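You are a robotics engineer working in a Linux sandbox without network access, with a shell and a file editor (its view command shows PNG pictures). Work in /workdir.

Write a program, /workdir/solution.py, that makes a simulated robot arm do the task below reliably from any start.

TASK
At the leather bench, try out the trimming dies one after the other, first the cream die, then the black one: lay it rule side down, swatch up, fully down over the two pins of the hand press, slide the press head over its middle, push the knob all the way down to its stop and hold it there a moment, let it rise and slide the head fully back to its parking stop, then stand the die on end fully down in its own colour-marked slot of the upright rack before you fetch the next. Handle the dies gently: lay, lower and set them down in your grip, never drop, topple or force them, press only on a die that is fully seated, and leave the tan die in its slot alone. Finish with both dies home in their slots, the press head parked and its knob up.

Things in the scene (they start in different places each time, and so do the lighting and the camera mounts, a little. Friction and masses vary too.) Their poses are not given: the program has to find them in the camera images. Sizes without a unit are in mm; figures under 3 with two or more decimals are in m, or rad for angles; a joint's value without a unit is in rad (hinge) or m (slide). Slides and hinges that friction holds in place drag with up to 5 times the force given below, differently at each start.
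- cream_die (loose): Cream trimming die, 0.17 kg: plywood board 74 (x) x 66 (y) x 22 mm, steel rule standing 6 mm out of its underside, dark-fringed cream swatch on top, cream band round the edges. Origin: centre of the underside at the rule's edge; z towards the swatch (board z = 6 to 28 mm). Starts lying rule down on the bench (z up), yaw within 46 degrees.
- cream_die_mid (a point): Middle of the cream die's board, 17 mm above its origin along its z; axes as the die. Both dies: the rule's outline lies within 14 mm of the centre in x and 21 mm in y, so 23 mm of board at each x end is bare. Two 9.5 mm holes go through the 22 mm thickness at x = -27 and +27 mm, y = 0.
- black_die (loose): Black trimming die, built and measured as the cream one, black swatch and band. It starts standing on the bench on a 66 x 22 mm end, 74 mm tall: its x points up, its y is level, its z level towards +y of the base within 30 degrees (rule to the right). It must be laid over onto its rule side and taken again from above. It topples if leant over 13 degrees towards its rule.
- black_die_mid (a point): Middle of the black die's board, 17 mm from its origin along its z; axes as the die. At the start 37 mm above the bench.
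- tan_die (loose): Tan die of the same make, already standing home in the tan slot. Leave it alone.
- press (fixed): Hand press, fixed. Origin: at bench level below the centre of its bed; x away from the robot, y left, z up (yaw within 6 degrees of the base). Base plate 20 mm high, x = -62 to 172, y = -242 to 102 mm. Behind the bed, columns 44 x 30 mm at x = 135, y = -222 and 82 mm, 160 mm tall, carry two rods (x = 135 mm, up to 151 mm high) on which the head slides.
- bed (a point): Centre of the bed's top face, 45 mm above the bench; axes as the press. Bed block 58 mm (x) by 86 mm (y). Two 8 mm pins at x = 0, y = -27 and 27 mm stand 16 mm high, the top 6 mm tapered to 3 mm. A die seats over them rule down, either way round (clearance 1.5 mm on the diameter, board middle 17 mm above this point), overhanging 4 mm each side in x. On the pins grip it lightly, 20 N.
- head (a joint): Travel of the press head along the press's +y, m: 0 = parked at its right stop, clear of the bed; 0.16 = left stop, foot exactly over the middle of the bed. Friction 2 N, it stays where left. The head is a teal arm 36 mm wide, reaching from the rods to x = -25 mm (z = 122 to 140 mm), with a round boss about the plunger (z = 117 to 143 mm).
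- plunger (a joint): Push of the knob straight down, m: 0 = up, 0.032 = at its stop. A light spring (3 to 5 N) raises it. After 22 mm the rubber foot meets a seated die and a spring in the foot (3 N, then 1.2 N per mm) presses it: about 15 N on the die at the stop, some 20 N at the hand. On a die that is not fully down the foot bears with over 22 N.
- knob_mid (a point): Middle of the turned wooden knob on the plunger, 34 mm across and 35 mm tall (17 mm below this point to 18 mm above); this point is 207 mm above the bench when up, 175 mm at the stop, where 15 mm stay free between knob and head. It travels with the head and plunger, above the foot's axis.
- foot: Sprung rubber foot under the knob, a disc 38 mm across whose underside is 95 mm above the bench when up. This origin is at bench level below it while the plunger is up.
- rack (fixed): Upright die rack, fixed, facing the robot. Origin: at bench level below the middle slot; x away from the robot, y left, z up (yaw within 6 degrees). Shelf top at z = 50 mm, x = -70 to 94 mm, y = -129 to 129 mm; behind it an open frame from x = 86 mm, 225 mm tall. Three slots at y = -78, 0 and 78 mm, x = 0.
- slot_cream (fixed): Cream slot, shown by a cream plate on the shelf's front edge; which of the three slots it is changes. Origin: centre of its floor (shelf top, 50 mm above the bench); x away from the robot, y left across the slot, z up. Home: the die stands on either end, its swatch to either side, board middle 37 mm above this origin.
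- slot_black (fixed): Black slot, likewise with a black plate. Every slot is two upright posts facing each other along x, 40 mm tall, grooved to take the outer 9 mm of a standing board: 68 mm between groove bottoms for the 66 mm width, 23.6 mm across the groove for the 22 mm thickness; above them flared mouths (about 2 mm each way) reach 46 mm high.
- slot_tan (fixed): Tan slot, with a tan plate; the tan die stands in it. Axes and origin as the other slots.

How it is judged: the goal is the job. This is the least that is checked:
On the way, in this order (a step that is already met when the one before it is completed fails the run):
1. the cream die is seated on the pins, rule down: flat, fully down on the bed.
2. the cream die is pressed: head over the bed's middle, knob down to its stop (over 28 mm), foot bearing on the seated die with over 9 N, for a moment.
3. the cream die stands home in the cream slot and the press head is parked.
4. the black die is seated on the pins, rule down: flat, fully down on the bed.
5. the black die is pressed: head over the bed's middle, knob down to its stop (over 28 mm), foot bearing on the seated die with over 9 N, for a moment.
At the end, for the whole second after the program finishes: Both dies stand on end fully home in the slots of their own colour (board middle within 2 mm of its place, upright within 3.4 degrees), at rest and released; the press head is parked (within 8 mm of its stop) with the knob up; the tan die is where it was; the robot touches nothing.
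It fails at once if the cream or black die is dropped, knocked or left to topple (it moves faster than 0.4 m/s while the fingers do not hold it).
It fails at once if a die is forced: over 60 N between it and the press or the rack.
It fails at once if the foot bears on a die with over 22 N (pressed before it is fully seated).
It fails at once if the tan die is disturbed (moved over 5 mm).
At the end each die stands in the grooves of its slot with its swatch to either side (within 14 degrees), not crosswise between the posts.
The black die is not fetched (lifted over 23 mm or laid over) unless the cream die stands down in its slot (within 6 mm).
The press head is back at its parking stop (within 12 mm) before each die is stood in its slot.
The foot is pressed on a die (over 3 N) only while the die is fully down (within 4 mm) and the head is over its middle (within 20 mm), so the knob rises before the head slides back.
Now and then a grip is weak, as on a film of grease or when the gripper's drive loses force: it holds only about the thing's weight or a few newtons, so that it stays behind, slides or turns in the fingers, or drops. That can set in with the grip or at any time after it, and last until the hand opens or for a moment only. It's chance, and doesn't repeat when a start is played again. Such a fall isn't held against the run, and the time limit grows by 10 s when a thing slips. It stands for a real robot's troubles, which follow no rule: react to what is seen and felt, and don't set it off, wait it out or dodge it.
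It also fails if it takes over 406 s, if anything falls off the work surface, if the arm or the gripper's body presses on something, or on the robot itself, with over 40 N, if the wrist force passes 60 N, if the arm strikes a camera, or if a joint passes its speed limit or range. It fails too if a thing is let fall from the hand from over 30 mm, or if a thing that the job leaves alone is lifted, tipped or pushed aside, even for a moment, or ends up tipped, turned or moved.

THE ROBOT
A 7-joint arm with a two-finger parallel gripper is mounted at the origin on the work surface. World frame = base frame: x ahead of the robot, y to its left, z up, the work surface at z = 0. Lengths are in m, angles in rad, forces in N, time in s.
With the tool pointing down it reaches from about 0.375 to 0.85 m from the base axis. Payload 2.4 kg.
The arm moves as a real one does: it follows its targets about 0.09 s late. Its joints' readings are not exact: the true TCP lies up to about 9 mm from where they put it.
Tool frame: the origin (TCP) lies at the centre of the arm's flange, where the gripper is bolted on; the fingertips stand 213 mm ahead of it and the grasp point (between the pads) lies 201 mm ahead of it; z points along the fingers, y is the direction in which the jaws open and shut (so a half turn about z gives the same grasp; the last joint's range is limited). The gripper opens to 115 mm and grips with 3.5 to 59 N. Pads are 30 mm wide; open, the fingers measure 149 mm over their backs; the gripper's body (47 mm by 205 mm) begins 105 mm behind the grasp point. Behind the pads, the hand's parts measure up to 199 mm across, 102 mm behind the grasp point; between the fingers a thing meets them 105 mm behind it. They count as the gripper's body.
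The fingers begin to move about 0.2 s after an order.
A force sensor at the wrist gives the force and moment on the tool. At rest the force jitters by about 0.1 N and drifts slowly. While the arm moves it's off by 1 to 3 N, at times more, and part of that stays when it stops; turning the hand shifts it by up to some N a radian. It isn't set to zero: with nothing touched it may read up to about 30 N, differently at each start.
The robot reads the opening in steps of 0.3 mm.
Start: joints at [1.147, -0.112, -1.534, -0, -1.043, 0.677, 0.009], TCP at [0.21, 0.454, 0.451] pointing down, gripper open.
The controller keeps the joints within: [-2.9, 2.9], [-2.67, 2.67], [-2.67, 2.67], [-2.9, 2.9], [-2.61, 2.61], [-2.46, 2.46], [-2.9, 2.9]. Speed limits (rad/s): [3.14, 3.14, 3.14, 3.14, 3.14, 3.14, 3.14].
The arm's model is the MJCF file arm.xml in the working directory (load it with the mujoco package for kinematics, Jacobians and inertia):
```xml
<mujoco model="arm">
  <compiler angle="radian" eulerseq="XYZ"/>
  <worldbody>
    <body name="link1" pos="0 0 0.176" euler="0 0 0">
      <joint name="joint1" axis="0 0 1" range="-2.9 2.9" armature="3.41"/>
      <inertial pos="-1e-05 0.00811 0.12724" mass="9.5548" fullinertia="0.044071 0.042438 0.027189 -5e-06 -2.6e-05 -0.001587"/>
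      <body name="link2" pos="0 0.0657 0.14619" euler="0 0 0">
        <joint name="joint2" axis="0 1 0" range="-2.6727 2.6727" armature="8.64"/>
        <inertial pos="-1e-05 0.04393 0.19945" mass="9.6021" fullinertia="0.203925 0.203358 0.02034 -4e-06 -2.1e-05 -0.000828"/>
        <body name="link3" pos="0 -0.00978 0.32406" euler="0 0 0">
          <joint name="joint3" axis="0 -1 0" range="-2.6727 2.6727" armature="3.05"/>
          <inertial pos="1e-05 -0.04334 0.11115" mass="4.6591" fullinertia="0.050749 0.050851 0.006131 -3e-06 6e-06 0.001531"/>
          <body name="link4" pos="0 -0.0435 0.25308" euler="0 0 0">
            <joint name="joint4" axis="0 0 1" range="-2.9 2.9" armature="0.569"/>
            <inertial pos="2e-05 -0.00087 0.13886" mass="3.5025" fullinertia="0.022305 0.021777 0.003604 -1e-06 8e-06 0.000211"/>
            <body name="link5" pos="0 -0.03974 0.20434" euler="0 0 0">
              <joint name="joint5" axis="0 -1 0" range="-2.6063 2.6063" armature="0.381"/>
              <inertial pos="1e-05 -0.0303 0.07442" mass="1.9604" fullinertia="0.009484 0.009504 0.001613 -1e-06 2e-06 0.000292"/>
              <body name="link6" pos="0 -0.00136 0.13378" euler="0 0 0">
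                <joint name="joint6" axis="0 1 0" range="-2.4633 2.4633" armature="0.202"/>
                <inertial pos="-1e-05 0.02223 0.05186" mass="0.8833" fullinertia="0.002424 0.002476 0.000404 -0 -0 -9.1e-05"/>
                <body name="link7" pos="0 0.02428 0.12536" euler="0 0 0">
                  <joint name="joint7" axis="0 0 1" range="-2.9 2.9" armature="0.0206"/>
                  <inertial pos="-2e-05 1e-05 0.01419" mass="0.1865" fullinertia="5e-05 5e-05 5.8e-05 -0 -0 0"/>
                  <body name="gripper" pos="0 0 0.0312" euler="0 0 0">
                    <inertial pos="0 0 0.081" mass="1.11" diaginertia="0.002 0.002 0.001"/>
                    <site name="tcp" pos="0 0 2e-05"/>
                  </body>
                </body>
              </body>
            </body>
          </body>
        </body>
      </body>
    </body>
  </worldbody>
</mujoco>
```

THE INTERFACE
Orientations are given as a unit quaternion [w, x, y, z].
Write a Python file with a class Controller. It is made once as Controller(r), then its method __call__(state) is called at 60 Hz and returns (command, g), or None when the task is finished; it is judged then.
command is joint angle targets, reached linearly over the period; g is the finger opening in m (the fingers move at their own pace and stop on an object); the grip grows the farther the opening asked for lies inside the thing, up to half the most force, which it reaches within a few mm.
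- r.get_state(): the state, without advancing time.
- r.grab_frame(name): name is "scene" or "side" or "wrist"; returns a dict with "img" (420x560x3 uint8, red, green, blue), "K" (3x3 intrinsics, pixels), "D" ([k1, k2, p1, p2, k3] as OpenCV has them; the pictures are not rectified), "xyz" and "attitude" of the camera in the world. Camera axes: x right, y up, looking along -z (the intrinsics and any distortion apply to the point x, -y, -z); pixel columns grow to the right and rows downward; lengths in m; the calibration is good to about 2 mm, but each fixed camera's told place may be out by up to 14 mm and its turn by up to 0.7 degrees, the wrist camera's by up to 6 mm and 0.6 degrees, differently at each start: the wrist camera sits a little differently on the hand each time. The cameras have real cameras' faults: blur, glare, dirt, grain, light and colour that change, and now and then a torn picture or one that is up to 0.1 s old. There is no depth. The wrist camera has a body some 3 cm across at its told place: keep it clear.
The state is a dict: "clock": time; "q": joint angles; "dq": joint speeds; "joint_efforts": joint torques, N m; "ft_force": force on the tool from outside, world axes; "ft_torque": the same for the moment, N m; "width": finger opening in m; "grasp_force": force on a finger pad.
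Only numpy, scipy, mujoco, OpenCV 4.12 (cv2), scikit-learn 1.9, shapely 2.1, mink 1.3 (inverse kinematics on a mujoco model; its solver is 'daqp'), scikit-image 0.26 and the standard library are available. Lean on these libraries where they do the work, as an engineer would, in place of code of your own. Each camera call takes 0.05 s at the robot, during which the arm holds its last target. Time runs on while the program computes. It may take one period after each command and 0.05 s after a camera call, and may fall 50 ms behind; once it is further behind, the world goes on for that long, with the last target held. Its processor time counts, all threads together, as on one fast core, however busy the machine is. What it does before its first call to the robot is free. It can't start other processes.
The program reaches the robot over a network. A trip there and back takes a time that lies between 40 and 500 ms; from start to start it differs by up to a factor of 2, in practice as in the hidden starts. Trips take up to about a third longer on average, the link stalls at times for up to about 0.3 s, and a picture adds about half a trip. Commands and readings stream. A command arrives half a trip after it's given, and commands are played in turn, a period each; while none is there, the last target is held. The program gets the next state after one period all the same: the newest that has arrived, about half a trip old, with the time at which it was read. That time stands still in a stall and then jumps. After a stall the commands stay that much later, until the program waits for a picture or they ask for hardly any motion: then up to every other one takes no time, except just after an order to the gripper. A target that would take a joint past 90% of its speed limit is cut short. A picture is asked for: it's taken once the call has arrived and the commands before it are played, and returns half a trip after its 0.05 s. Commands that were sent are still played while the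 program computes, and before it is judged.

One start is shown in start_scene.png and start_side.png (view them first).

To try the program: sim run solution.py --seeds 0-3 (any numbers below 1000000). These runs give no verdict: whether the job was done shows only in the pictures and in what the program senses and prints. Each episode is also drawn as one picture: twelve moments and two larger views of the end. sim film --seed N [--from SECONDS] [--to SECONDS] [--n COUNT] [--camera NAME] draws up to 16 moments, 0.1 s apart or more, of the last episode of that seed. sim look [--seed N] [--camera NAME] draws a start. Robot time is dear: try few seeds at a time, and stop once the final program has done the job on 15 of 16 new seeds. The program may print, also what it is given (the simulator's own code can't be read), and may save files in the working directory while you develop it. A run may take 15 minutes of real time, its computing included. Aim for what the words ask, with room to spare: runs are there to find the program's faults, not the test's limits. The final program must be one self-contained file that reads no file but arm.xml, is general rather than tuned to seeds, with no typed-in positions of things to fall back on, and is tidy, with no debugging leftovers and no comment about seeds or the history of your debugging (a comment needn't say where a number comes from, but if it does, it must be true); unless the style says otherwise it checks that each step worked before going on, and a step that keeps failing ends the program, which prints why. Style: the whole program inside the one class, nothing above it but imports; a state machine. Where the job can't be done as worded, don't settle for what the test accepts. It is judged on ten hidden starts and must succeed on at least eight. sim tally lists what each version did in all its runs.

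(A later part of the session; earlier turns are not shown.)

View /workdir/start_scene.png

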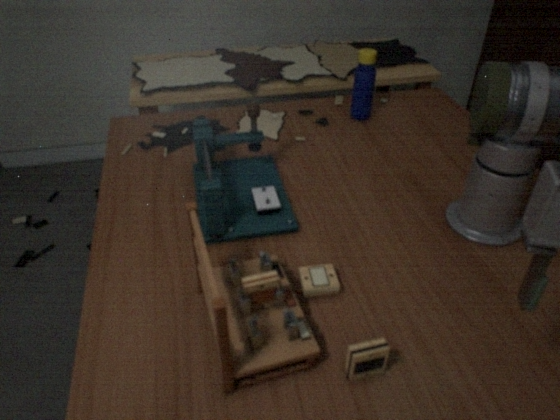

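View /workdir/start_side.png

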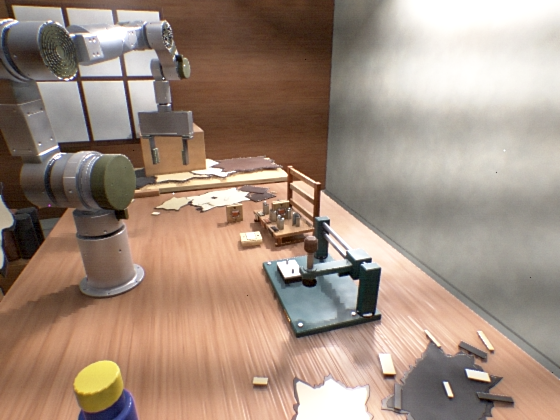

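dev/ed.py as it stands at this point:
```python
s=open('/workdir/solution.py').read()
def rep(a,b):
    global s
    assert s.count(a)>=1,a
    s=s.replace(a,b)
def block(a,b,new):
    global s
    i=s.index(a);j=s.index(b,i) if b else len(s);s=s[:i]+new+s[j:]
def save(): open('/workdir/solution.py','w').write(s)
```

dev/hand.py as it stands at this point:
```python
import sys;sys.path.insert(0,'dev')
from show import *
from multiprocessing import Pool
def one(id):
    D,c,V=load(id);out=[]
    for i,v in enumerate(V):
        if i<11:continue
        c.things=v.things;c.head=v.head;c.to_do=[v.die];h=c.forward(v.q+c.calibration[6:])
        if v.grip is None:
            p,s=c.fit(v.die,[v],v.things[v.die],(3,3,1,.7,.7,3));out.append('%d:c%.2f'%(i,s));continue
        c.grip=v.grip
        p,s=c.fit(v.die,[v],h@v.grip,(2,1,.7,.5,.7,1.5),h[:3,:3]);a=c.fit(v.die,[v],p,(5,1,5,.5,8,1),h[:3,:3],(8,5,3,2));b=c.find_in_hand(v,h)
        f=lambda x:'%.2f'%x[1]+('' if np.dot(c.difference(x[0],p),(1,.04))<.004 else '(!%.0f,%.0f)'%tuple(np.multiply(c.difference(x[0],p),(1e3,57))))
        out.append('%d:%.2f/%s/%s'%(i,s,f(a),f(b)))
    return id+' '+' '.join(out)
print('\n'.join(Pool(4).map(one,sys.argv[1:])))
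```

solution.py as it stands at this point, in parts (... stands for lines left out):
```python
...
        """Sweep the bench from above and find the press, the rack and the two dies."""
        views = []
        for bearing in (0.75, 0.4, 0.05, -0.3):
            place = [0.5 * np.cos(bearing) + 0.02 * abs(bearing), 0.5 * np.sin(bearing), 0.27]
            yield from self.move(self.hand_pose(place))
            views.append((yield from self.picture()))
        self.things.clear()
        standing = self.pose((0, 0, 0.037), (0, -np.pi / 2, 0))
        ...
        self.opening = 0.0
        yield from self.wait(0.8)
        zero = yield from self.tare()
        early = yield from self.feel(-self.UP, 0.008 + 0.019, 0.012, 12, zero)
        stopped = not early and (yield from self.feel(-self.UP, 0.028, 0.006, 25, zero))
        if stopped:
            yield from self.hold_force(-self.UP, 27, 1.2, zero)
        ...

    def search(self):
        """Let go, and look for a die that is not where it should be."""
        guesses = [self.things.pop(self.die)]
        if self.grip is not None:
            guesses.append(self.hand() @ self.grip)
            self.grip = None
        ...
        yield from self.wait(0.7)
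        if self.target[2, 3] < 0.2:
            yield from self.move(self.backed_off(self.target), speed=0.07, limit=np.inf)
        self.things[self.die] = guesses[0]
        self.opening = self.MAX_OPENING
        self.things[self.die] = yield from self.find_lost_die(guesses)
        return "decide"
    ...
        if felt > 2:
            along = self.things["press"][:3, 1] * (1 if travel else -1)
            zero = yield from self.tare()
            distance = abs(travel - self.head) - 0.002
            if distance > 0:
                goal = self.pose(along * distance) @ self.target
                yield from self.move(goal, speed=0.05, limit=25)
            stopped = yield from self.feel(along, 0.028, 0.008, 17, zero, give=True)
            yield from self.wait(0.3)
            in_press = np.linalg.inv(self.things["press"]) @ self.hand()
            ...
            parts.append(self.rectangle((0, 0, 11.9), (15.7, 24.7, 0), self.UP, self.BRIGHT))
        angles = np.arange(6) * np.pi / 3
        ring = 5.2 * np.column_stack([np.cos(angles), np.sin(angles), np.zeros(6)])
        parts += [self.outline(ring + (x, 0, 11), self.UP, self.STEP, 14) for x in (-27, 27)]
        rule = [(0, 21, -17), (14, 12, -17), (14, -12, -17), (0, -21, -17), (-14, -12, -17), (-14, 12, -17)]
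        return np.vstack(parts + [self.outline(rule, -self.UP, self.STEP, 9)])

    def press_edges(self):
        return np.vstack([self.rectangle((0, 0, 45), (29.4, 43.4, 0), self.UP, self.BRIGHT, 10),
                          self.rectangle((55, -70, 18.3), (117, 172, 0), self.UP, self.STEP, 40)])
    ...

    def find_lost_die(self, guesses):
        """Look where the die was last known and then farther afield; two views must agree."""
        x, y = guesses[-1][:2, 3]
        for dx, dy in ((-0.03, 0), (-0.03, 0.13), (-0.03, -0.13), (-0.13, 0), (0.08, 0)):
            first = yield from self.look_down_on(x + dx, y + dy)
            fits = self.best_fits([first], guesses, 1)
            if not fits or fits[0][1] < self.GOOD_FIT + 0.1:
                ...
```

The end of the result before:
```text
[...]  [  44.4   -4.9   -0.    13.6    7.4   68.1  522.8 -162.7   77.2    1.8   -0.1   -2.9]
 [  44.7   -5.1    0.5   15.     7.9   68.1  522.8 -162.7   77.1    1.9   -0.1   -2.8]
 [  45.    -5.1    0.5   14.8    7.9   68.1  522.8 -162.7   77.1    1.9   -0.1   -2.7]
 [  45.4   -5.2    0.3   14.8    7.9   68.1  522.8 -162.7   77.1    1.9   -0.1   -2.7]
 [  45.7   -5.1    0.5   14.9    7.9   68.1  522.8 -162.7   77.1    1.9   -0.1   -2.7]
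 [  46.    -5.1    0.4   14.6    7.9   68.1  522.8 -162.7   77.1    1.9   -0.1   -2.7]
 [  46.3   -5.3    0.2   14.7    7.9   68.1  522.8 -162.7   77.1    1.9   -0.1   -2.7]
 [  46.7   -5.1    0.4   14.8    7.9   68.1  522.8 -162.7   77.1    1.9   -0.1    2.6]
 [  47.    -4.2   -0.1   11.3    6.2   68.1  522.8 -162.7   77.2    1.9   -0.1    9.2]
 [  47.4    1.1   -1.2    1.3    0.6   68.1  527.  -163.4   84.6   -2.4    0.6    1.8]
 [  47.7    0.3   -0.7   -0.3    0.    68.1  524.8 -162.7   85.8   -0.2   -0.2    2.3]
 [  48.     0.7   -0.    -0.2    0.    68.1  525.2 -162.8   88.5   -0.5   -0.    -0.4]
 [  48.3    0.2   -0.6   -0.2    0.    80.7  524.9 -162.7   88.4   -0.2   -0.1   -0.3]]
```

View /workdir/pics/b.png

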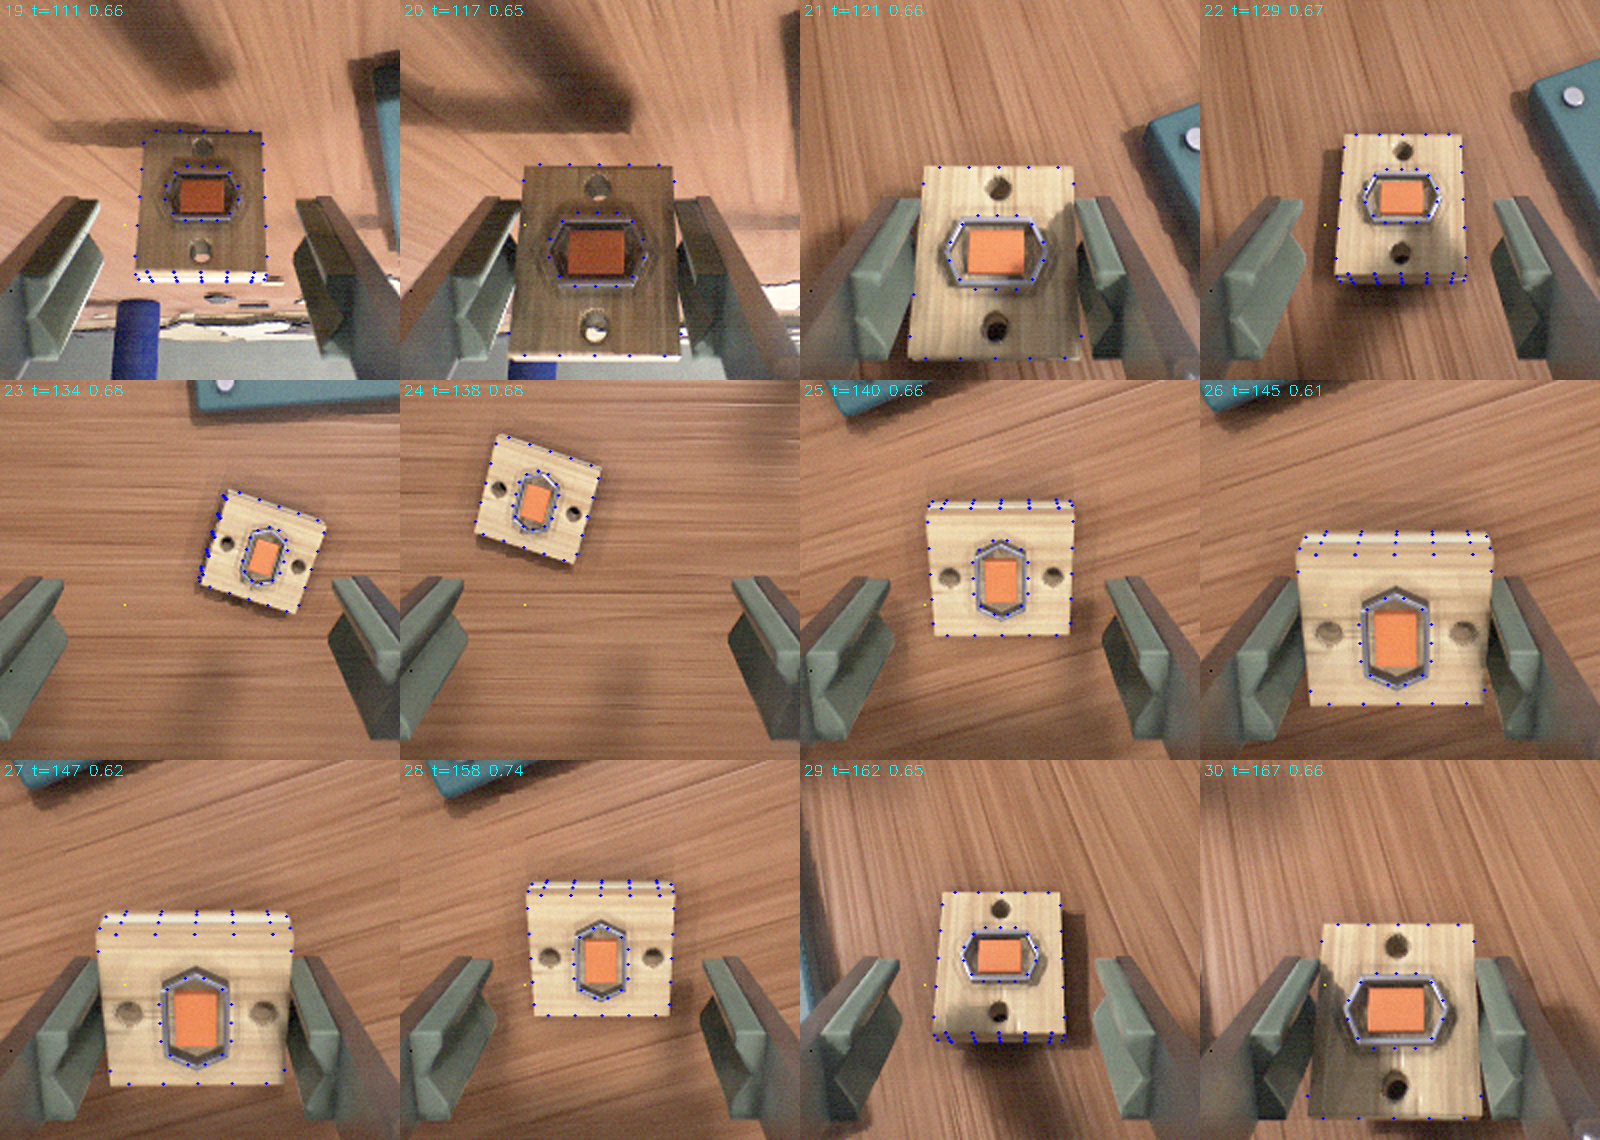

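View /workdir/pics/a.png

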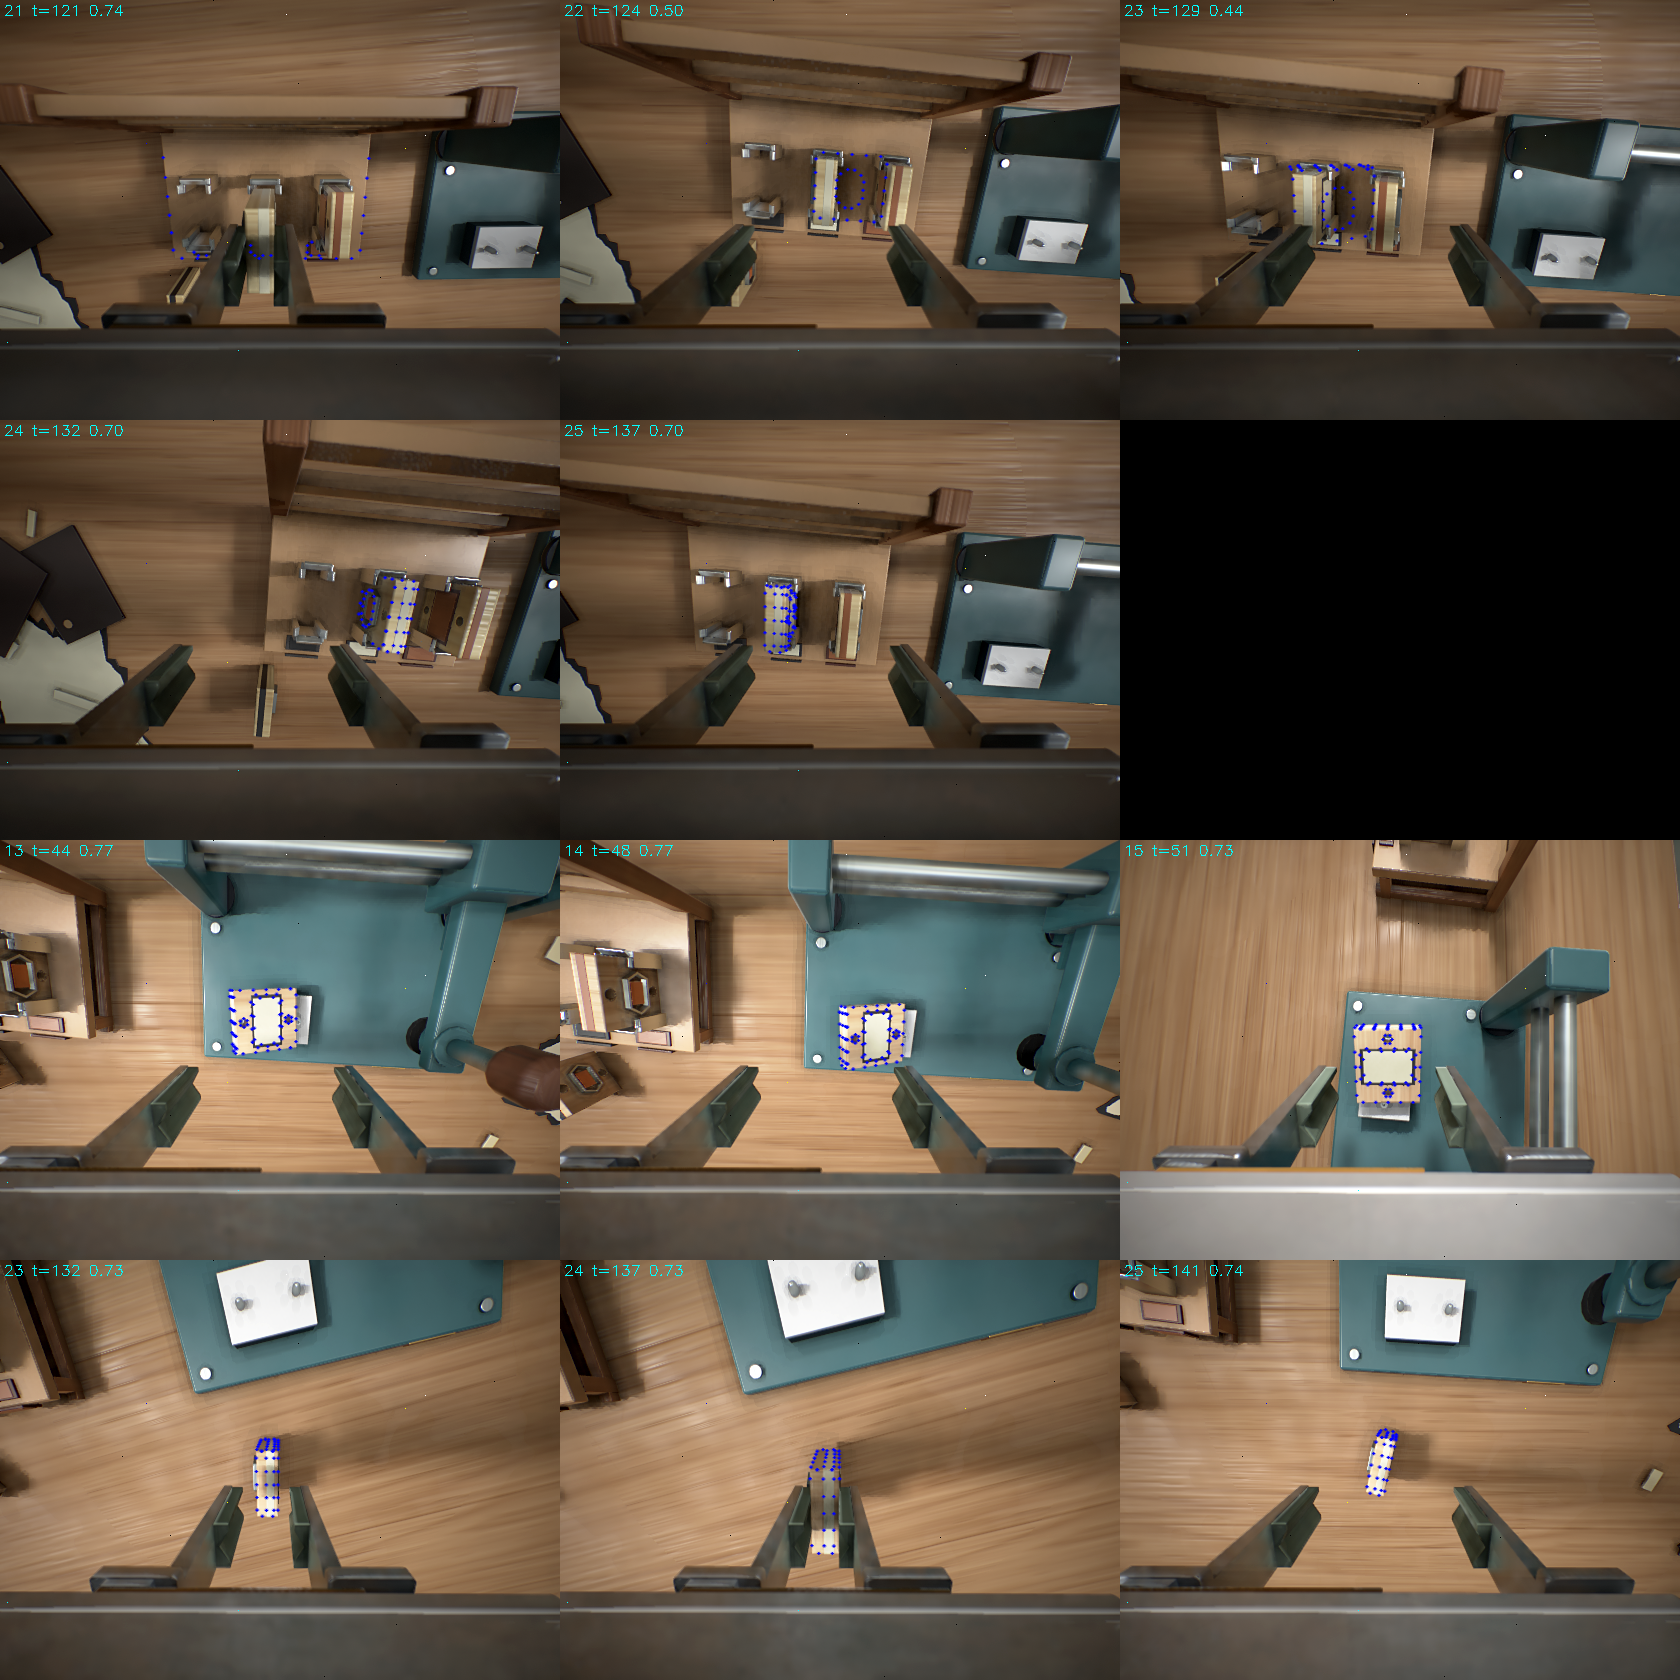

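```bash
cd /workdir; export OMP_NUM_THREADS=1 OPENBLAS_NUM_THREADS=1; python - <<'E'
import sys;sys.path.insert(0,'dev')
from ed import *
block("        parts += [self.outline(ring","    def press_edges",'''        parts += [self.outline(ring + (x, 0, 11 * side), self.UP * side, self.STEP, 14)
                  for x in (-27, 27) for side in (1, -1)]
        rule = [(0, 22, -17), (14, 14, -17), (14, -14, -17), (0, -22, -17), (-14, -14, -17), (-14, 14, -17)]
        parts.append(self.outline(rule, -self.UP, self.STEP, 14))
        parts.append(self.rectangle((0, 0, -15), (7.5, 10.5, 0), -self.UP, self.BRIGHT, 8))  # rubber inside the rule
        return np.vstack(parts)

''')
rep('''            distance = abs(travel - self.head) - 0.002
            if distance > 0:
                goal = self.pose(along * distance) @ self.target
                yield from self.move(goal, speed=0.05, limit=25)
''','''            yield from self.feel(along, abs(travel - self.head) - 0.002, 0.045, 22, zero, give=True)
''')
rep("0.008 + 0.019, 0.012, 12, zero","0.008 + 0.022, 0.012, 11, zero")
rep("self.feel(-self.UP, 0.028, 0.006, 25, zero)","self.feel(-self.UP, 0.025, 0.006, 25, zero)")
rep('''            place = [0.5 * np.cos(bearing) + 0.02 * abs(bearing), 0.5 * np.sin(bearing), 0.27]
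            yield from self.move(self.hand_pose(place))
''','''            yield from self.travel(self.hand_pose((0.505 * np.cos(bearing), 0.505 * np.sin(bearing), 0.27)))
''')
rep('''        guesses = [self.things.pop(self.die)]
        if self.grip''','''        guesses = [self.things[self.die]]
        if self.grip''')
rep("        self.things[self.die] = guesses[0]\n","")
rep('''        x, y = guesses[-1][:2, 3]
''','''        x, y = guesses[-1][:2, 3]
        guesses = guesses + [self.seat_pose(guesses[-1]), self.home_pose(guesses[-1])]
''')
save()
E
python dev/hand.py 4645548 4605147; cat solution.py | sed -n 1,560p
```

```bash
cd /workdir; sed -n '560,$p' solution.py; awk 'length>120{print FILENAME": "FNR": "length}' solution.py
```

```text
4645548 11:c0.65 12:0.78/0.79/0.79 13:0.77/0.77/0.78 14:c0.69 15:c0.80 16:0.84/0.83/0.84 17:0.78/0.78/0.78 18:c0.70 19:c0.62 20:0.54/0.54/0.55(!4,27) 21:0.55/0.56/0.56 22:c0.66 23:c0.17 24:c0.15 25:c0.57 26:0.45/0.49(!8,6)/0.57(!2,8) 27:0.54/0.56/0.56 28:c0.72 29:c0.67 30:0.54/0.54/0.54 31:0.57/0.52(!7,2)/0.57 32:c0.60 33:c0.79 34:0.76/0.76/0.76 35:0.74/0.77/0.77 36:c0.72
4605147 11:c0.70 12:0.71/0.71/0.71 13:0.70/0.69/0.70 14:c0.76 15:c0.73 16:0.82/0.82/0.82 17:0.73/0.73/0.74 18:c0.65 19:c0.72 20:0.69/0.70/0.70 21:0.68/0.68/0.68 22:c0.41 23:c0.27 24:c0.37 25:c0.27
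import itertools
from collections import Counter, deque
from types import SimpleNamespace

import cv2
import mink
import mujoco
import numpy as np
from scipy.interpolate import CubicSpline
from scipy.ndimage import gaussian_filter1d
from scipy.optimize import least_squares
from scipy.spatial.transform import Rotation


class Controller:
    """Tries out the cream and the black trimming die in the hand press and racks them.

    A state machine: each state is a generator method that yields once per control period and
    returns the name of the next state. Things are located by fitting edge models to wrist
    pictures, and the same fit calibrates the camera mount and the joint readings.

    Poses are 4x4 matrices in metres; model dimensions are written in millimetres. The hand's
    frame lies at the grasp point and a die's frame at the middle of its board.
    """

    RATE = 60
    GRASP_POINT = 0.201
    MAX_OPENING = 0.115
    UP = np.array([0.0, 0.0, 1.0])
    DIE_HALF = np.array([0.037, 0.033, 0.011])
    SLOT_Y = (-0.078, 0.0, 0.078)
    HEAD_TRAVEL = 0.16
    KNOB_MID, KNOB_TOP, KNOB_STROKE = 0.207, 0.225, 0.032
    LIGHT_GRIP, FULL_GRIP = 20.0, 59.0  # N, both pads together
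    GRIP_STIFFNESS = 40e3  # N on a pad per metre of opening asked for
    COMFORTABLE_JOINTS = (2.0, 1.5, 2.35, 1.2, 2.0, 2.0, 2.65)
    MAX_SETBACKS = 5
    FAIR_FIT, GOOD_FIT = 0.42, 0.56  # share of a model's edges that a picture shows
    STEP, DARK, BRIGHT = 0, -1, 1  # edge kinds: any step, or darker or brighter on the inner side

    class Setback(Exception):
        """A step did not work; the machine goes on in state `then` (None: give up)."""

        def __init__(self, why, then=None):
            super().__init__(why)
            self.then = then

    def __init__(self, r):
        cv2.setNumThreads(1)
        self.robot = r
        self.model = mujoco.MjModel.from_xml_path("arm.xml")
        self.data = mujoco.MjData(self.model)
        self.config = mink.Configuration(self.model)
        self.reach_task = mink.FrameTask("tcp", "site", position_cost=1.0, orientation_cost=0.5)
        self.posture_task = mink.PostureTask(self.model, 1e-3 * np.array([0, 1, 1, 1, 1, 1, 0]))
        self.posture_task.set_target(np.array([0, 0.1, -1.45, 0, -1.0, 0.6, 0]))
        self.limits = [mink.ConfigurationLimit(self.model, min_distance_from_limits=0.08)]
        self.edges = {"press": self.press_edges(), "rack": self.rack_edges()}
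        self.edges.update({name: self.die_edges(name) for name in ("cream", "black", "tan")})

        self.calibration = np.zeros(13)  # camera shift, camera turn, joint offsets
        self.things = {}                 # name -> pose
        self.slots = {}                  # colour -> y of its slot in the rack
        self.head = 0.0
        self.to_do = ["cream", "black"]
        self.pressed = set()
        self.grip = None                 # pose of the held die in the hand
        self.grip_width = None
        self.firm = None                 # least force on a pad in a sound grip
        self.task = None                 # what the die is being fetched for
        self.sweep = []                  # pictures of the survey
        self.view = None                 # the latest picture
        self.setbacks = Counter()

        self.state = self.q = self.target = None
        self.opening = self.MAX_OPENING
        self.forces = deque(maxlen=4)
        self.free_force = None           # force reading when the hand was last known to be free
        self.stale = self.empty = 0
        self.machine = self.run()

    def __call__(self, state):
        self.stale = self.stale + 1 if self.state and state["clock"] == self.state["clock"] else 0
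        self.state = state
        self.forces.append(np.array(state["ft_force"]))
        try:
            next(self.machine)
        except StopIteration:
            return None
        return self.q, self.opening

    # ------------------------------------------------------------------ states

    def run(self):
        self.q = np.array(self.state["q"])
        self.target = self.hand()
        name = "survey"
        while name != "done":
            try:
                name = yield from getattr(self, name)()
            except self.Setback as setback:
                self.say(f"{name}: {setback}")
                self.setbacks[name, self.die] += 1
                if setback.then is None or self.setbacks[name, self.die] >= self.MAX_SETBACKS:
                    self.say(f"Giving up, as step '{name}' does not work: {setback}")
                    return
                name = setback.then
        self.say("Both dies are tried out and home, and the press is parked.")

    def survey(self):
        """Sweep the bench from above and find the press, the rack and the two dies."""
        views = []
        for bearing in (0.75, 0.4, 0.05, -0.3):
            yield from self.travel(self.hand_pose((0.505 * np.cos(bearing), 0.505 * np.sin(bearing), 0.27)))
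            views.append((yield from self.picture()))
        self.things.clear()
        standing = self.pose((0, 0, 0.037), (0, -np.pi / 2, 0))
        for name, rest, height, yaws in (
                ("press", np.eye(4), 0.045, range(-8, 9, 2)),
                ("rack", np.eye(4), 0.051, range(-8, 9, 2)),
                ("cream", self.pose((0, 0, 0.017)), 0.028, range(-54, 55, 6)),
                ("black", standing, 0.074, range(-126, -53, 6))):
            found = [self.fit(name, [view], guess, (8, 8, 5, 0.5, 0.5, 5))
                     for view in views for guess in self.detect(name, view, rest, height, yaws)
                     if name in ("press", "rack") or self.on_open_bench(guess)]
            pose, score = max(found, key=lambda f: f[1], default=(None, 0))
            if score < self.FAIR_FIT:
                raise self.Setback(f"cannot find the {name}", "survey")
            yaw = Rotation.from_matrix(pose[:3, :3] @ rest[:3, :3].T).as_rotvec()[2]
            self.things[name] = self.pose((*pose[:2, 3], 0), (0, 0, yaw)) @ rest
        self.sweep = views
        self.adjust(views, (9, 6, 4))
        return "calibrate"

    def calibrate(self):
        """Look from the attitudes the work needs, then fit the camera, the joints and the things."""
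        press, rack, quarter = self.things["press"], self.things["rack"], np.pi / 2
        views = []
        for frame, place, yaw, tilt in (
                (press, (0, 0.01, 0.13), -quarter, 0),
                (press, (-0.01, 0.01, 0.14), -quarter, -0.7),
                (press, (-0.01, 0, 0.13), quarter, 0),
                (rack, (-0.12, -0.078, 0.17), 0, 0),
                (rack, (-0.04, 0, 0.17), 0, 0),
                (rack, (-0.12, 0.078, 0.17), 0, 0),
                (rack, (-0.17, 0, 0.15), quarter, -0.6)):
            yield from self.travel(frame @ self.hand_pose(place, yaw, tilt))
            views.append((yield from self.picture()))
        scores = self.adjust(self.sweep + views, (7, 5, 3, 2))
        if min(scores.values()) < self.FAIR_FIT:
            raise self.Setback(f"the pictures do not agree ({scores})", "survey")
        self.read_slots(self.sweep + views)
        return "decide"

    def decide(self):
        """Choose the next step from where the current die is and whether it has been pressed."""
        yield
        if not self.to_do:
            return "finish"
        die = self.things[self.die]
        axis, sign = self.upward_axis(die)
        if self.die not in self.pressed:
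            if self.is_at(die, self.seat_pose(die)):
                return "slide_head_in"
            self.task = "seat" if (axis, sign) == (2, 1) else "turn"
        elif self.is_at(die, self.home_pose(die)):
            self.say(f"The {self.die} die is home.")
            self.to_do.pop(0)
            return "decide"
        else:
            self.task = "stow" if axis == 0 else "turn"
        return "fetch"

    def fetch(self):
        """Take a close look at the die, grip it and lift it clear."""
        grasp, opening, task = self.plan_grasp()
        if task != self.task:
            self.setbacks["room", self.die] += 1
            if self.setbacks["room", self.die] >= self.MAX_SETBACKS:
                raise self.Setback("moving the die does not make room for the grip")
            self.task = task
        self.opening = opening
        yield from self.travel(self.backed_off(self.things[self.die] @ grasp))
        yield from self.confirm_die((3, 3, 1, 0.7, 0.7, 3))
        self.free_force = self.force()
        die = self.things[self.die]
        goal = die @ grasp
        yield from self.move(self.backed_off(goal, 0.035), speed=0.1)
        yield from self.move(goal, speed=0.04, limit=12)
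        on_pins = self.task == "seat" or self.is_at(die, self.seat_pose(die))
        width = 2 * self.DIE_HALF @ abs(grasp[:3, 1])
        yield from self.close(width, light=on_pins)
        self.grip = np.linalg.inv(self.hand()) @ die
        self.grip[1, 3] = 0
        yield from self.draw_out(die)
        yield from self.lift(0.06 if self.is_between_posts(die) else 0.025)
        shift, turn = yield from self.check_grip()
        if shift > 0.004 or turn > 0.09 or self.grip_is_weak():
            held = self.hand() @ self.grip
            if held[2, 3] - die[2, 3] < 0.004 and self.difference(held, die)[1] < 0.09:
                yield from self.release()
                raise self.Setback("the die stayed behind", "search")
            raise self.Setback("the die slips in the fingers", "set_down")
        return self.task

    def turn(self):
        """Lay a standing die over, or stand a lying one on end, on a free part of the bench."""
        yield from self.put_on_bench([self.turned_up(np.linalg.inv(self.grip))], 0.022)
        return "decide"

    def set_down(self):
        """Put the die on the bench whichever way up is easiest, to take a fresh grip."""
        ups = [s * np.eye(3)[k] for k in range(3) for s in (1, -1)]
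        ups.sort(key=lambda up: (self.grip[:3, :3] @ up)[2])
        yield from self.put_on_bench(ups[:2], 0.04)
        return "decide"

    def seat(self):
        """Lower the die over the pins until it is flat on the bed."""
        yield from self.insert("press", self.seat_pose, entry=0.010)
        return "decide"

    def stow(self):
        """Lower the die into the grooves of its slot until it stands on the shelf."""
        yield from self.insert("rack", self.home_pose, entry=0.046)
        return "decide"

    def slide_head_in(self):
        yield from self.slide_head(self.HEAD_TRAVEL, "slide_head_in")
        return "press_knob"

    def press_knob(self):
        """Push the knob to its stop with the closed fingertips, hold it and let it rise."""
        touch = self.knob_pose(self.KNOB_TOP + 0.012)
        above = self.raised(touch, 0.008)
        yield from self.move(above, speed=0.08)
        self.opening = 0.0
        yield from self.wait(0.8)
        zero = yield from self.tare()
        early = yield from self.feel(-self.UP, 0.008 + 0.022, 0.012, 11, zero)
        stopped = not early and (yield from self.feel(-self.UP, 0.025, 0.006, 25, zero))
        if stopped:
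            yield from self.hold_force(-self.UP, 27, 1.2, zero)
        stroke = touch[2, 3] - self.hand()[2, 3]
        self.say(f"Knob pushed {stroke * 1e3:.1f} mm with {(self.force() - zero)[2]:.0f} N.")
        yield from self.move(above, speed=0.025, limit=np.inf)
        if early:
            raise self.Setback("the foot met the die too early", "park_head")
        if not stopped or stroke < self.KNOB_STROKE - 0.003:
            raise self.Setback("the knob did not reach its stop", "slide_head_in")
        self.pressed.add(self.die)
        return "park_head"

    def park_head(self):
        yield from self.slide_head(0.0, "park_head")
        return "decide" if self.die in self.pressed else "search"

    def search(self):
        """Let go, and look for a die that is not where it should be."""
        guesses = [self.things[self.die]]
        if self.grip is not None:
            guesses.append(self.hand() @ self.grip)
            self.grip = None
        self.opening = min(self.MAX_OPENING, max(self.opening, self.state["width"] + 0.016))
        yield from self.wait(0.7)
        if self.target[2, 3] < 0.2:
            yield from self.move(self.backed_off(self.target), speed=0.07, limit=np.inf)
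        self.opening = self.MAX_OPENING
        self.things[self.die] = yield from self.find_lost_die(guesses)
        return "decide"

    def finish(self):
        yield from self.move(self.raised(self.target, 0.05))
        yield from self.wait(0.3)
        return "done"

    def say(self, text):
        print(f"[{self.state['clock']:5.1f} s] {text}")

    @property
    def die(self):
        return self.to_do[0] if self.to_do else None

    # ------------------------------------------------------------------ handling

    def close(self, width, light):
        """Close gently on a die of this width, with a light or with the full grip."""
        yield from self.ramp_opening(width + 0.003, 0.06)
        yield from self.ramp_opening(width - (0.00025 if light else 0.003), 0.012)
        yield from self.wait(0.8)
        for _ in range(4 * light):
            missing = self.LIGHT_GRIP / 2 - self.state["grasp_force"]
            if -3 < missing < 1.5:
                break
            self.opening -= missing / self.GRIP_STIFFNESS
            yield from self.wait(0.8)
        self.grip_width, self.empty = self.state["width"], 0
        self.firm = 0.75 * (self.LIGHT_GRIP if light else self.FULL_GRIP) / 2
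        if abs(self.grip_width - width) > 0.003 or self.grip_is_weak():
            yield from self.release()
            raise self.Setback("no firm grip on the die", "decide")

    def grip_is_weak(self):
        return self.state["grasp_force"] < self.firm

    def ramp_opening(self, opening, speed):
        steps = int(abs(opening - self.opening) / speed * self.RATE) + 2
        for self.opening in np.linspace(self.opening, opening, steps):
            yield

    def release(self):
        """Open the fingers and draw them back along their length."""
        self.grip = None
        yield from self.ramp_opening(self.grip_width + 0.003, 0.02)
        yield from self.ramp_opening(self.grip_width + 0.016, 0.05)
        yield from self.wait(0.4)
        yield from self.move(self.backed_off(self.target), speed=0.07)

    def draw_out(self, die):
        """Bring a die that lies close under the rack's shelf into the open before lifting it."""
        if self.gap(die @ self.die_boxes(), self.floor_boxes()[:1]) > 0.005:
            return
        rack = self.things["rack"]
        shelf = rack @ self.box((-75, 94), (-135, 135), (0, 50))[None]
        outward = -rack[:3, 0]
        for distance in np.arange(0, 0.05, 0.005):
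            if self.gap(self.pose(outward * distance) @ die @ self.die_boxes(), shelf) > 0.004:
                break
        if distance:
            yield from self.move(self.pose(outward * (distance + 0.005) + 0.002 * self.UP) @ self.target, speed=0.02)

    def lift(self, height):
        zero = yield from self.tare()
        if (yield from self.feel(self.UP, height - 0.012, 0.015, 25, zero, give=True)):
            yield from self.ease_off(self.UP)
            yield from self.release()
            raise self.Setback("the die is stuck", "decide")
        yield from self.move(self.raised(self.target, 0.012))

    def put_on_bench(self, ups, hover):
        """Set the held die down with one of these axes of its own upwards, from `hover` above."""
        place = self.plan_place(ups)
        yield from self.travel(self.raised(place, hover) @ np.linalg.inv(self.grip))
        shift, turn = yield from self.check_grip()
        goal = place @ np.linalg.inv(self.grip)
        if shift > 0.004 or turn > 0.09:
            if turn > 0.35 or self.clearance(goal, self.grip_width, False) < 0.001 or not self.reachable(goal):
                raise self.Setback("the die slips in the fingers", "set_down")
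            self.say("The die has shifted in the fingers; allowing for it.")
        yield from self.move(self.raised(goal, hover - 0.002), speed=0.04)
        zero = yield from self.tare()
        touched = False
        for distance, speed in ((hover - 0.006, 0.014), (0.008, 0.0035)):
            touched = touched or (yield from self.feel(-self.UP, distance, speed, 3.5, zero))
        yield from self.wait(0.35)
        yield from self.ease_off(-self.UP)
        short = self.hand()[2, 3] - goal[2, 3]
        self.say(f"The die met the bench {short * 1e3:+.1f} mm from the expected height.")
        if abs(short) > 0.003 or self.grip_is_weak():
            yield from self.check_grip()
            place = self.hand() @ self.grip
            level = abs(place[2, :3]).max() > np.cos(0.1)
            if not level or self.gap(place @ self.die_boxes(), self.floor_boxes()[:1]) > 0.004 and not touched:
                yield from self.lift(0.025)
                raise self.Setback("the die is not flat on the bench", "set_down")
        self.things[self.die] = place
        yield from self.release()
        yield from self.confirm_die((3, 3, 1, 0.7, 0.7, 3))

    def insert(self, fixture, destination, entry):
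        """Lower the held die into a fixture that it first meets `entry` above its destination."""
        across_bed = fixture == "press" and abs(self.grip[1, 1]) > 0.7
        place = destination(self.hand_pose((0, 0, 0), -np.pi / 2 * across_bed) @ self.grip)
        yield from self.travel(self.raised(place, entry + 0.015) @ np.linalg.inv(self.grip))
        offset = np.zeros(3)
        for attempt in range(5):
            shift, turn = yield from self.check_grip()
            self.sight(fixture)
            place = destination(place)
            goal = self.pose(offset) @ place @ np.linalg.inv(self.grip)
            if shift > 0.006 or turn > 0.12 or self.clearance(goal, self.grip_width, False) < 0.002:
                raise self.Setback("the die slips in the fingers", "set_down")
            yield from self.move(self.raised(goal, entry + 0.004), speed=0.03, limit=10)
            zero = yield from self.tare()
            inside = entry - 0.011
            for height, speed, limit in ((inside, 0.004, 6), (min(0.004, inside), 0.014, 9), (-0.004, 0.004, 7)):
                distance = self.target[2, 3] - goal[2, 3] - height
                if (yield from self.feel(-self.UP, distance, speed, limit, zero, give=True)):
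                    break
            yield from self.hold_force(-self.UP, 7, 0.7, zero, give=True)
            short, push = self.hand()[2, 3] - goal[2, 3], (self.force() - zero) * (1, 1, 0)
            self.say(f"The die stopped {short * 1e3:+.1f} mm from fully down.")
            if short < min(0.0045, 0.35 * entry):
                yield from self.ease_off(-self.UP)
                self.things[self.die] = place
                yield from self.release()
                yield from self.confirm_die((2, 2, 1, 1, 1, 2))
                if not self.is_at(self.things[self.die], place):
                    raise self.Setback("the die is not fully down", "search")
                return
            if np.linalg.norm(push) > 1:
                offset += 0.001 * push / np.linalg.norm(push)
            elif attempt:
                offset = 0.002 * np.array([np.cos(2.1 * attempt), np.sin(2.1 * attempt), 0])
            yield from self.lift(max(0.015, entry + 0.012 - short))
        raise self.Setback("the die does not go in", "set_down")

    def slide_head(self, travel, retry):
        """Take the knob loosely between the fingers and push the head along to a stop."""
        self.opening = 0.06
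        yield from self.travel(self.knob_pose(self.KNOB_TOP + 0.025))
        yield from self.wait(0.5)
        self.free_force = self.force()
        yield from self.move(self.knob_pose(self.KNOB_MID + 0.003), speed=0.05, limit=12)
        yield from self.ramp_opening(0.026, 0.04)
        yield from self.wait(0.6)
        width, felt = self.state["width"], self.state["grasp_force"]
        self.opening = width + 0.003
        yield from self.wait(0.5)
        stopped = False
        if felt > 2:
            along = self.things["press"][:3, 1] * (1 if travel else -1)
            zero = yield from self.tare()
            yield from self.feel(along, abs(travel - self.head) - 0.002, 0.045, 22, zero, give=True)
            stopped = yield from self.feel(along, 0.028, 0.008, 17, zero, give=True)
            yield from self.wait(0.3)
            in_press = np.linalg.inv(self.things["press"]) @ self.hand()
            self.head = float(np.clip(in_press[1, 3] + self.HEAD_TRAVEL, 0, self.HEAD_TRAVEL))
            stopped = stopped and abs(self.head - travel) < 0.003
            self.say(f"Head slid to {self.head * 1e3:.1f} mm.")
            yield from self.ease_off(along)
        self.opening = 0.06
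        yield from self.wait(0.6)
        yield from self.move(self.knob_pose(self.KNOB_TOP + 0.025), speed=0.08)
        if not stopped:
            why = "the head did not reach its stop" if felt > 2 else "the knob is not up between the fingers"
            raise self.Setback(why, retry)
        self.head = travel

    # ------------------------------------------------------------------ planning

    def seat_pose(self, die):
        """The pose of a die on the pins, the way round that is nearer to `die`."""
        return self.nearest(die, [self.things["press"] @ self.pose((0, 0, 0.062), (0, 0, a))
                                  for a in (np.pi / 2, -np.pi / 2)])

    def home_pose(self, die, colour=None):
        """The pose of a die in its slot, the way round that is nearest to `die`."""
        slot = self.things["rack"] @ self.pose((0, self.slots[colour or self.die], 0.087))
        return self.nearest(die, [slot @ self.pose(turn=(0, 0, a)) @ self.pose(turn=(0, b, 0))
                                  for a, b in itertools.product((np.pi / 2, -np.pi / 2), repeat=2)])

    def knob_pose(self, height):
        return self.things["press"] @ self.hand_pose((0, self.head - self.HEAD_TRAVEL, height))

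    def is_at(self, die, place):
        shift, turn = self.difference(die, place)
        return shift < 0.003 and turn < 0.06

    def is_between_posts(self, die):
        x, y, z = (np.linalg.inv(self.things["rack"]) @ die)[:3, 3]
        return abs(x) < 0.02 and abs(y) < 0.1 and z < 0.125

    def on_open_bench(self, die):
        x, y, _ = (np.linalg.inv(self.things["rack"]) @ die)[:3, 3]
        u, v, _ = (np.linalg.inv(self.things["press"]) @ die)[:3, 3]
        return not (-0.08 < x < 0.11 and abs(y) < 0.14) and not (-0.07 < u < 0.18 and -0.25 < v < 0.11)

    def upward_axis(self, die):
        axis = int(abs(die[2, :3]).argmax())
        return axis, int(np.sign(die[2, axis]))

    def turned_up(self, grasp):
        """The axis of the die that is to point up after a quarter turn about the jaw axis."""
        towards_hand = -grasp[:3, 2].copy()
        towards_hand[self.upward_axis(self.things[self.die])[0]] = 0
        axis = abs(towards_hand).argmax()
        return np.eye(3)[axis] * np.sign(towards_hand[axis])

    def grasps(self, task):
        """Hand poses in the die's frame that suit a task, the most desirable first."""
        die, eye = self.things[self.die], np.eye(3)
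        axis, sign = self.upward_axis(die)
        up = eye[axis] * sign
        options = []  # grasp point, jaw axis, direction towards the hand
        if task == "turn":
            for offset, lean in itertools.product((-0.003, 0.015), np.radians((40, 45, 35, 52, 30, 60))):
                pairs = [(up, eye[0]), (up, -eye[0])] if axis == 2 else [(eye[2], up)]
                for face, end in pairs:
                    corner = 0.015 * np.sin(lean) + 0.012 * np.cos(lean)
                    rise = corner + 0.004 - (0.017 if face[2] > 0 else 0.011)
                    options.append((face * rise + end * offset, np.cross(face, end),
                                    face * np.cos(lean) + end * np.sin(lean)))
        elif axis == 2:
            options = [(up * (0.001 if sign > 0 else 0.006) + eye[1 - k] * offset, eye[k], up)
                       for offset in (0, 0.01, -0.01, 0.02, -0.02) for k in (1, 0)]
        else:
            options = [(up * (0.0295 if axis == 0 else 0.035), eye[2], up)]
            if task == "set_down":
                options.insert(0, (up * (self.DIE_HALF[axis] - 0.008), eye[1 - axis], up))
        for point, jaw, back in options:
            both = []
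            for y in (jaw, -jaw):
                grasp = self.pose(point)
                grasp[:3, :3] = np.column_stack([np.cross(back, y), y, -back])
                both.append(grasp)
            if task == "turn":  # the camera, on the hand's -x side, is to face the board
                both.sort(key=lambda g: g[2, 0] * -g[2, 2])
            else:
                both.sort(key=lambda g: self.difference(die @ g, self.hand_pose((0, 0, 0), -0.4))[1])
            yield from both

    def plan_grasp(self):
        """A free and reachable grasp for the task, or else one to move the die into the open."""
        die = self.things[self.die]
        for task, margin in ((self.task, 0.008), (self.task, 0.004), ("set_down", 0.003), ("set_down", 0.0)):
            for grasp, spare in itertools.product(self.grasps(task), (0.018, 0.010)):
                hand = die @ grasp
                opening = 2 * self.DIE_HALF @ abs(grasp[:3, 1]) + spare
                way_in = [self.backed_off(hand, d) for d in (0, 0.03, 0.06)] + [self.raised(hand, 0.025)]
                room = min(self.clearance(p, opening, False, floors=False) for p in way_in)
                if (room > margin and self.clearance(hand, opening, False) > 0 and self.reachable(hand)
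                        and self.route_to(self.backed_off(hand), opening) is not None):
                    return grasp, opening, task
        raise self.Setback("no room to grip the die", "search")

    def plan_place(self, ups):
        """A pose on the open bench, between press and rack, for the held die with an axis up."""
        bearings = [np.arctan2(*self.things[name][1::-1, 3]) for name in ("press", "rack")]
        here = self.hand() @ self.grip
        others = self.scene_boxes(skip=self.die, floors=False)
        footprints = np.concatenate([others, self.floor_boxes()[1:]])
        options = []
        for rank, up in enumerate(ups):
            level = self.pose(turn=Rotation.align_vectors([self.UP], [up])[0].as_rotvec())
            height = self.DIE_HALF @ abs(up) + (0.006 if up[2] > 0 else 0)
            turning_axis = level[:3, 0 if up[1] else 1]  # points at the robot, for an easy next grip
            for bearing, radius in itertools.product(np.linspace(bearings[0], bearings[1] + 0.3, 11), (0.40, 0.425, 0.45)):
                spot = self.pose((radius * np.cos(bearing), radius * np.sin(bearing), height))
                room = self.gap(spot @ self.box((-45, 45), (-45, 45), (-10, 30))[None], footprints)
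                for skew, side in itertools.product((0, 0.4, -0.4, np.pi / 2), (0, np.pi)):
                    place = spot @ self.pose(turn=(0, 0, bearing + skew + side - np.arctan2(*turning_axis[1::-1]))) @ level
                    swing = abs(self.angles(place @ np.linalg.inv(self.grip))[0] - self.angles(self.target)[0])
                    cost = np.linalg.norm(place[:2, 3] - here[:2, 3]) + 0.05 * swing + 0.12 * skew ** 2 - 6 * min(room, 0.04)
                    if room > 0.01:
                        options.append((rank + cost, place))
        options.sort(key=lambda option: option[0])
        for margin, under_tips in ((0.02, 0.001), (0.006, 0.001), (0.003, -0.003)):
            for _, place in options:
                hand = place @ np.linalg.inv(self.grip)
                if (self.clearance(hand, self.grip_width, False) > under_tips
                        and all(self.clearance(p, self.grip_width + 0.016, False, floors=False) > margin
                                for p in (hand, self.backed_off(hand))) and self.reachable(hand)):
                    return place
        raise self.Setback("no way to set the die down like this", "set_down" if len(ups) == 1 else None)

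    def reachable(self, hand):
        """Whether the arm can get to a pose and back off from it well within its joints' ranges."""
        bearing = np.arctan2(hand[1, 3], hand[0, 3])
        if hand[2, 2] > -0.4 or abs(self.angles(hand)[0] - bearing) > 2.6:
```

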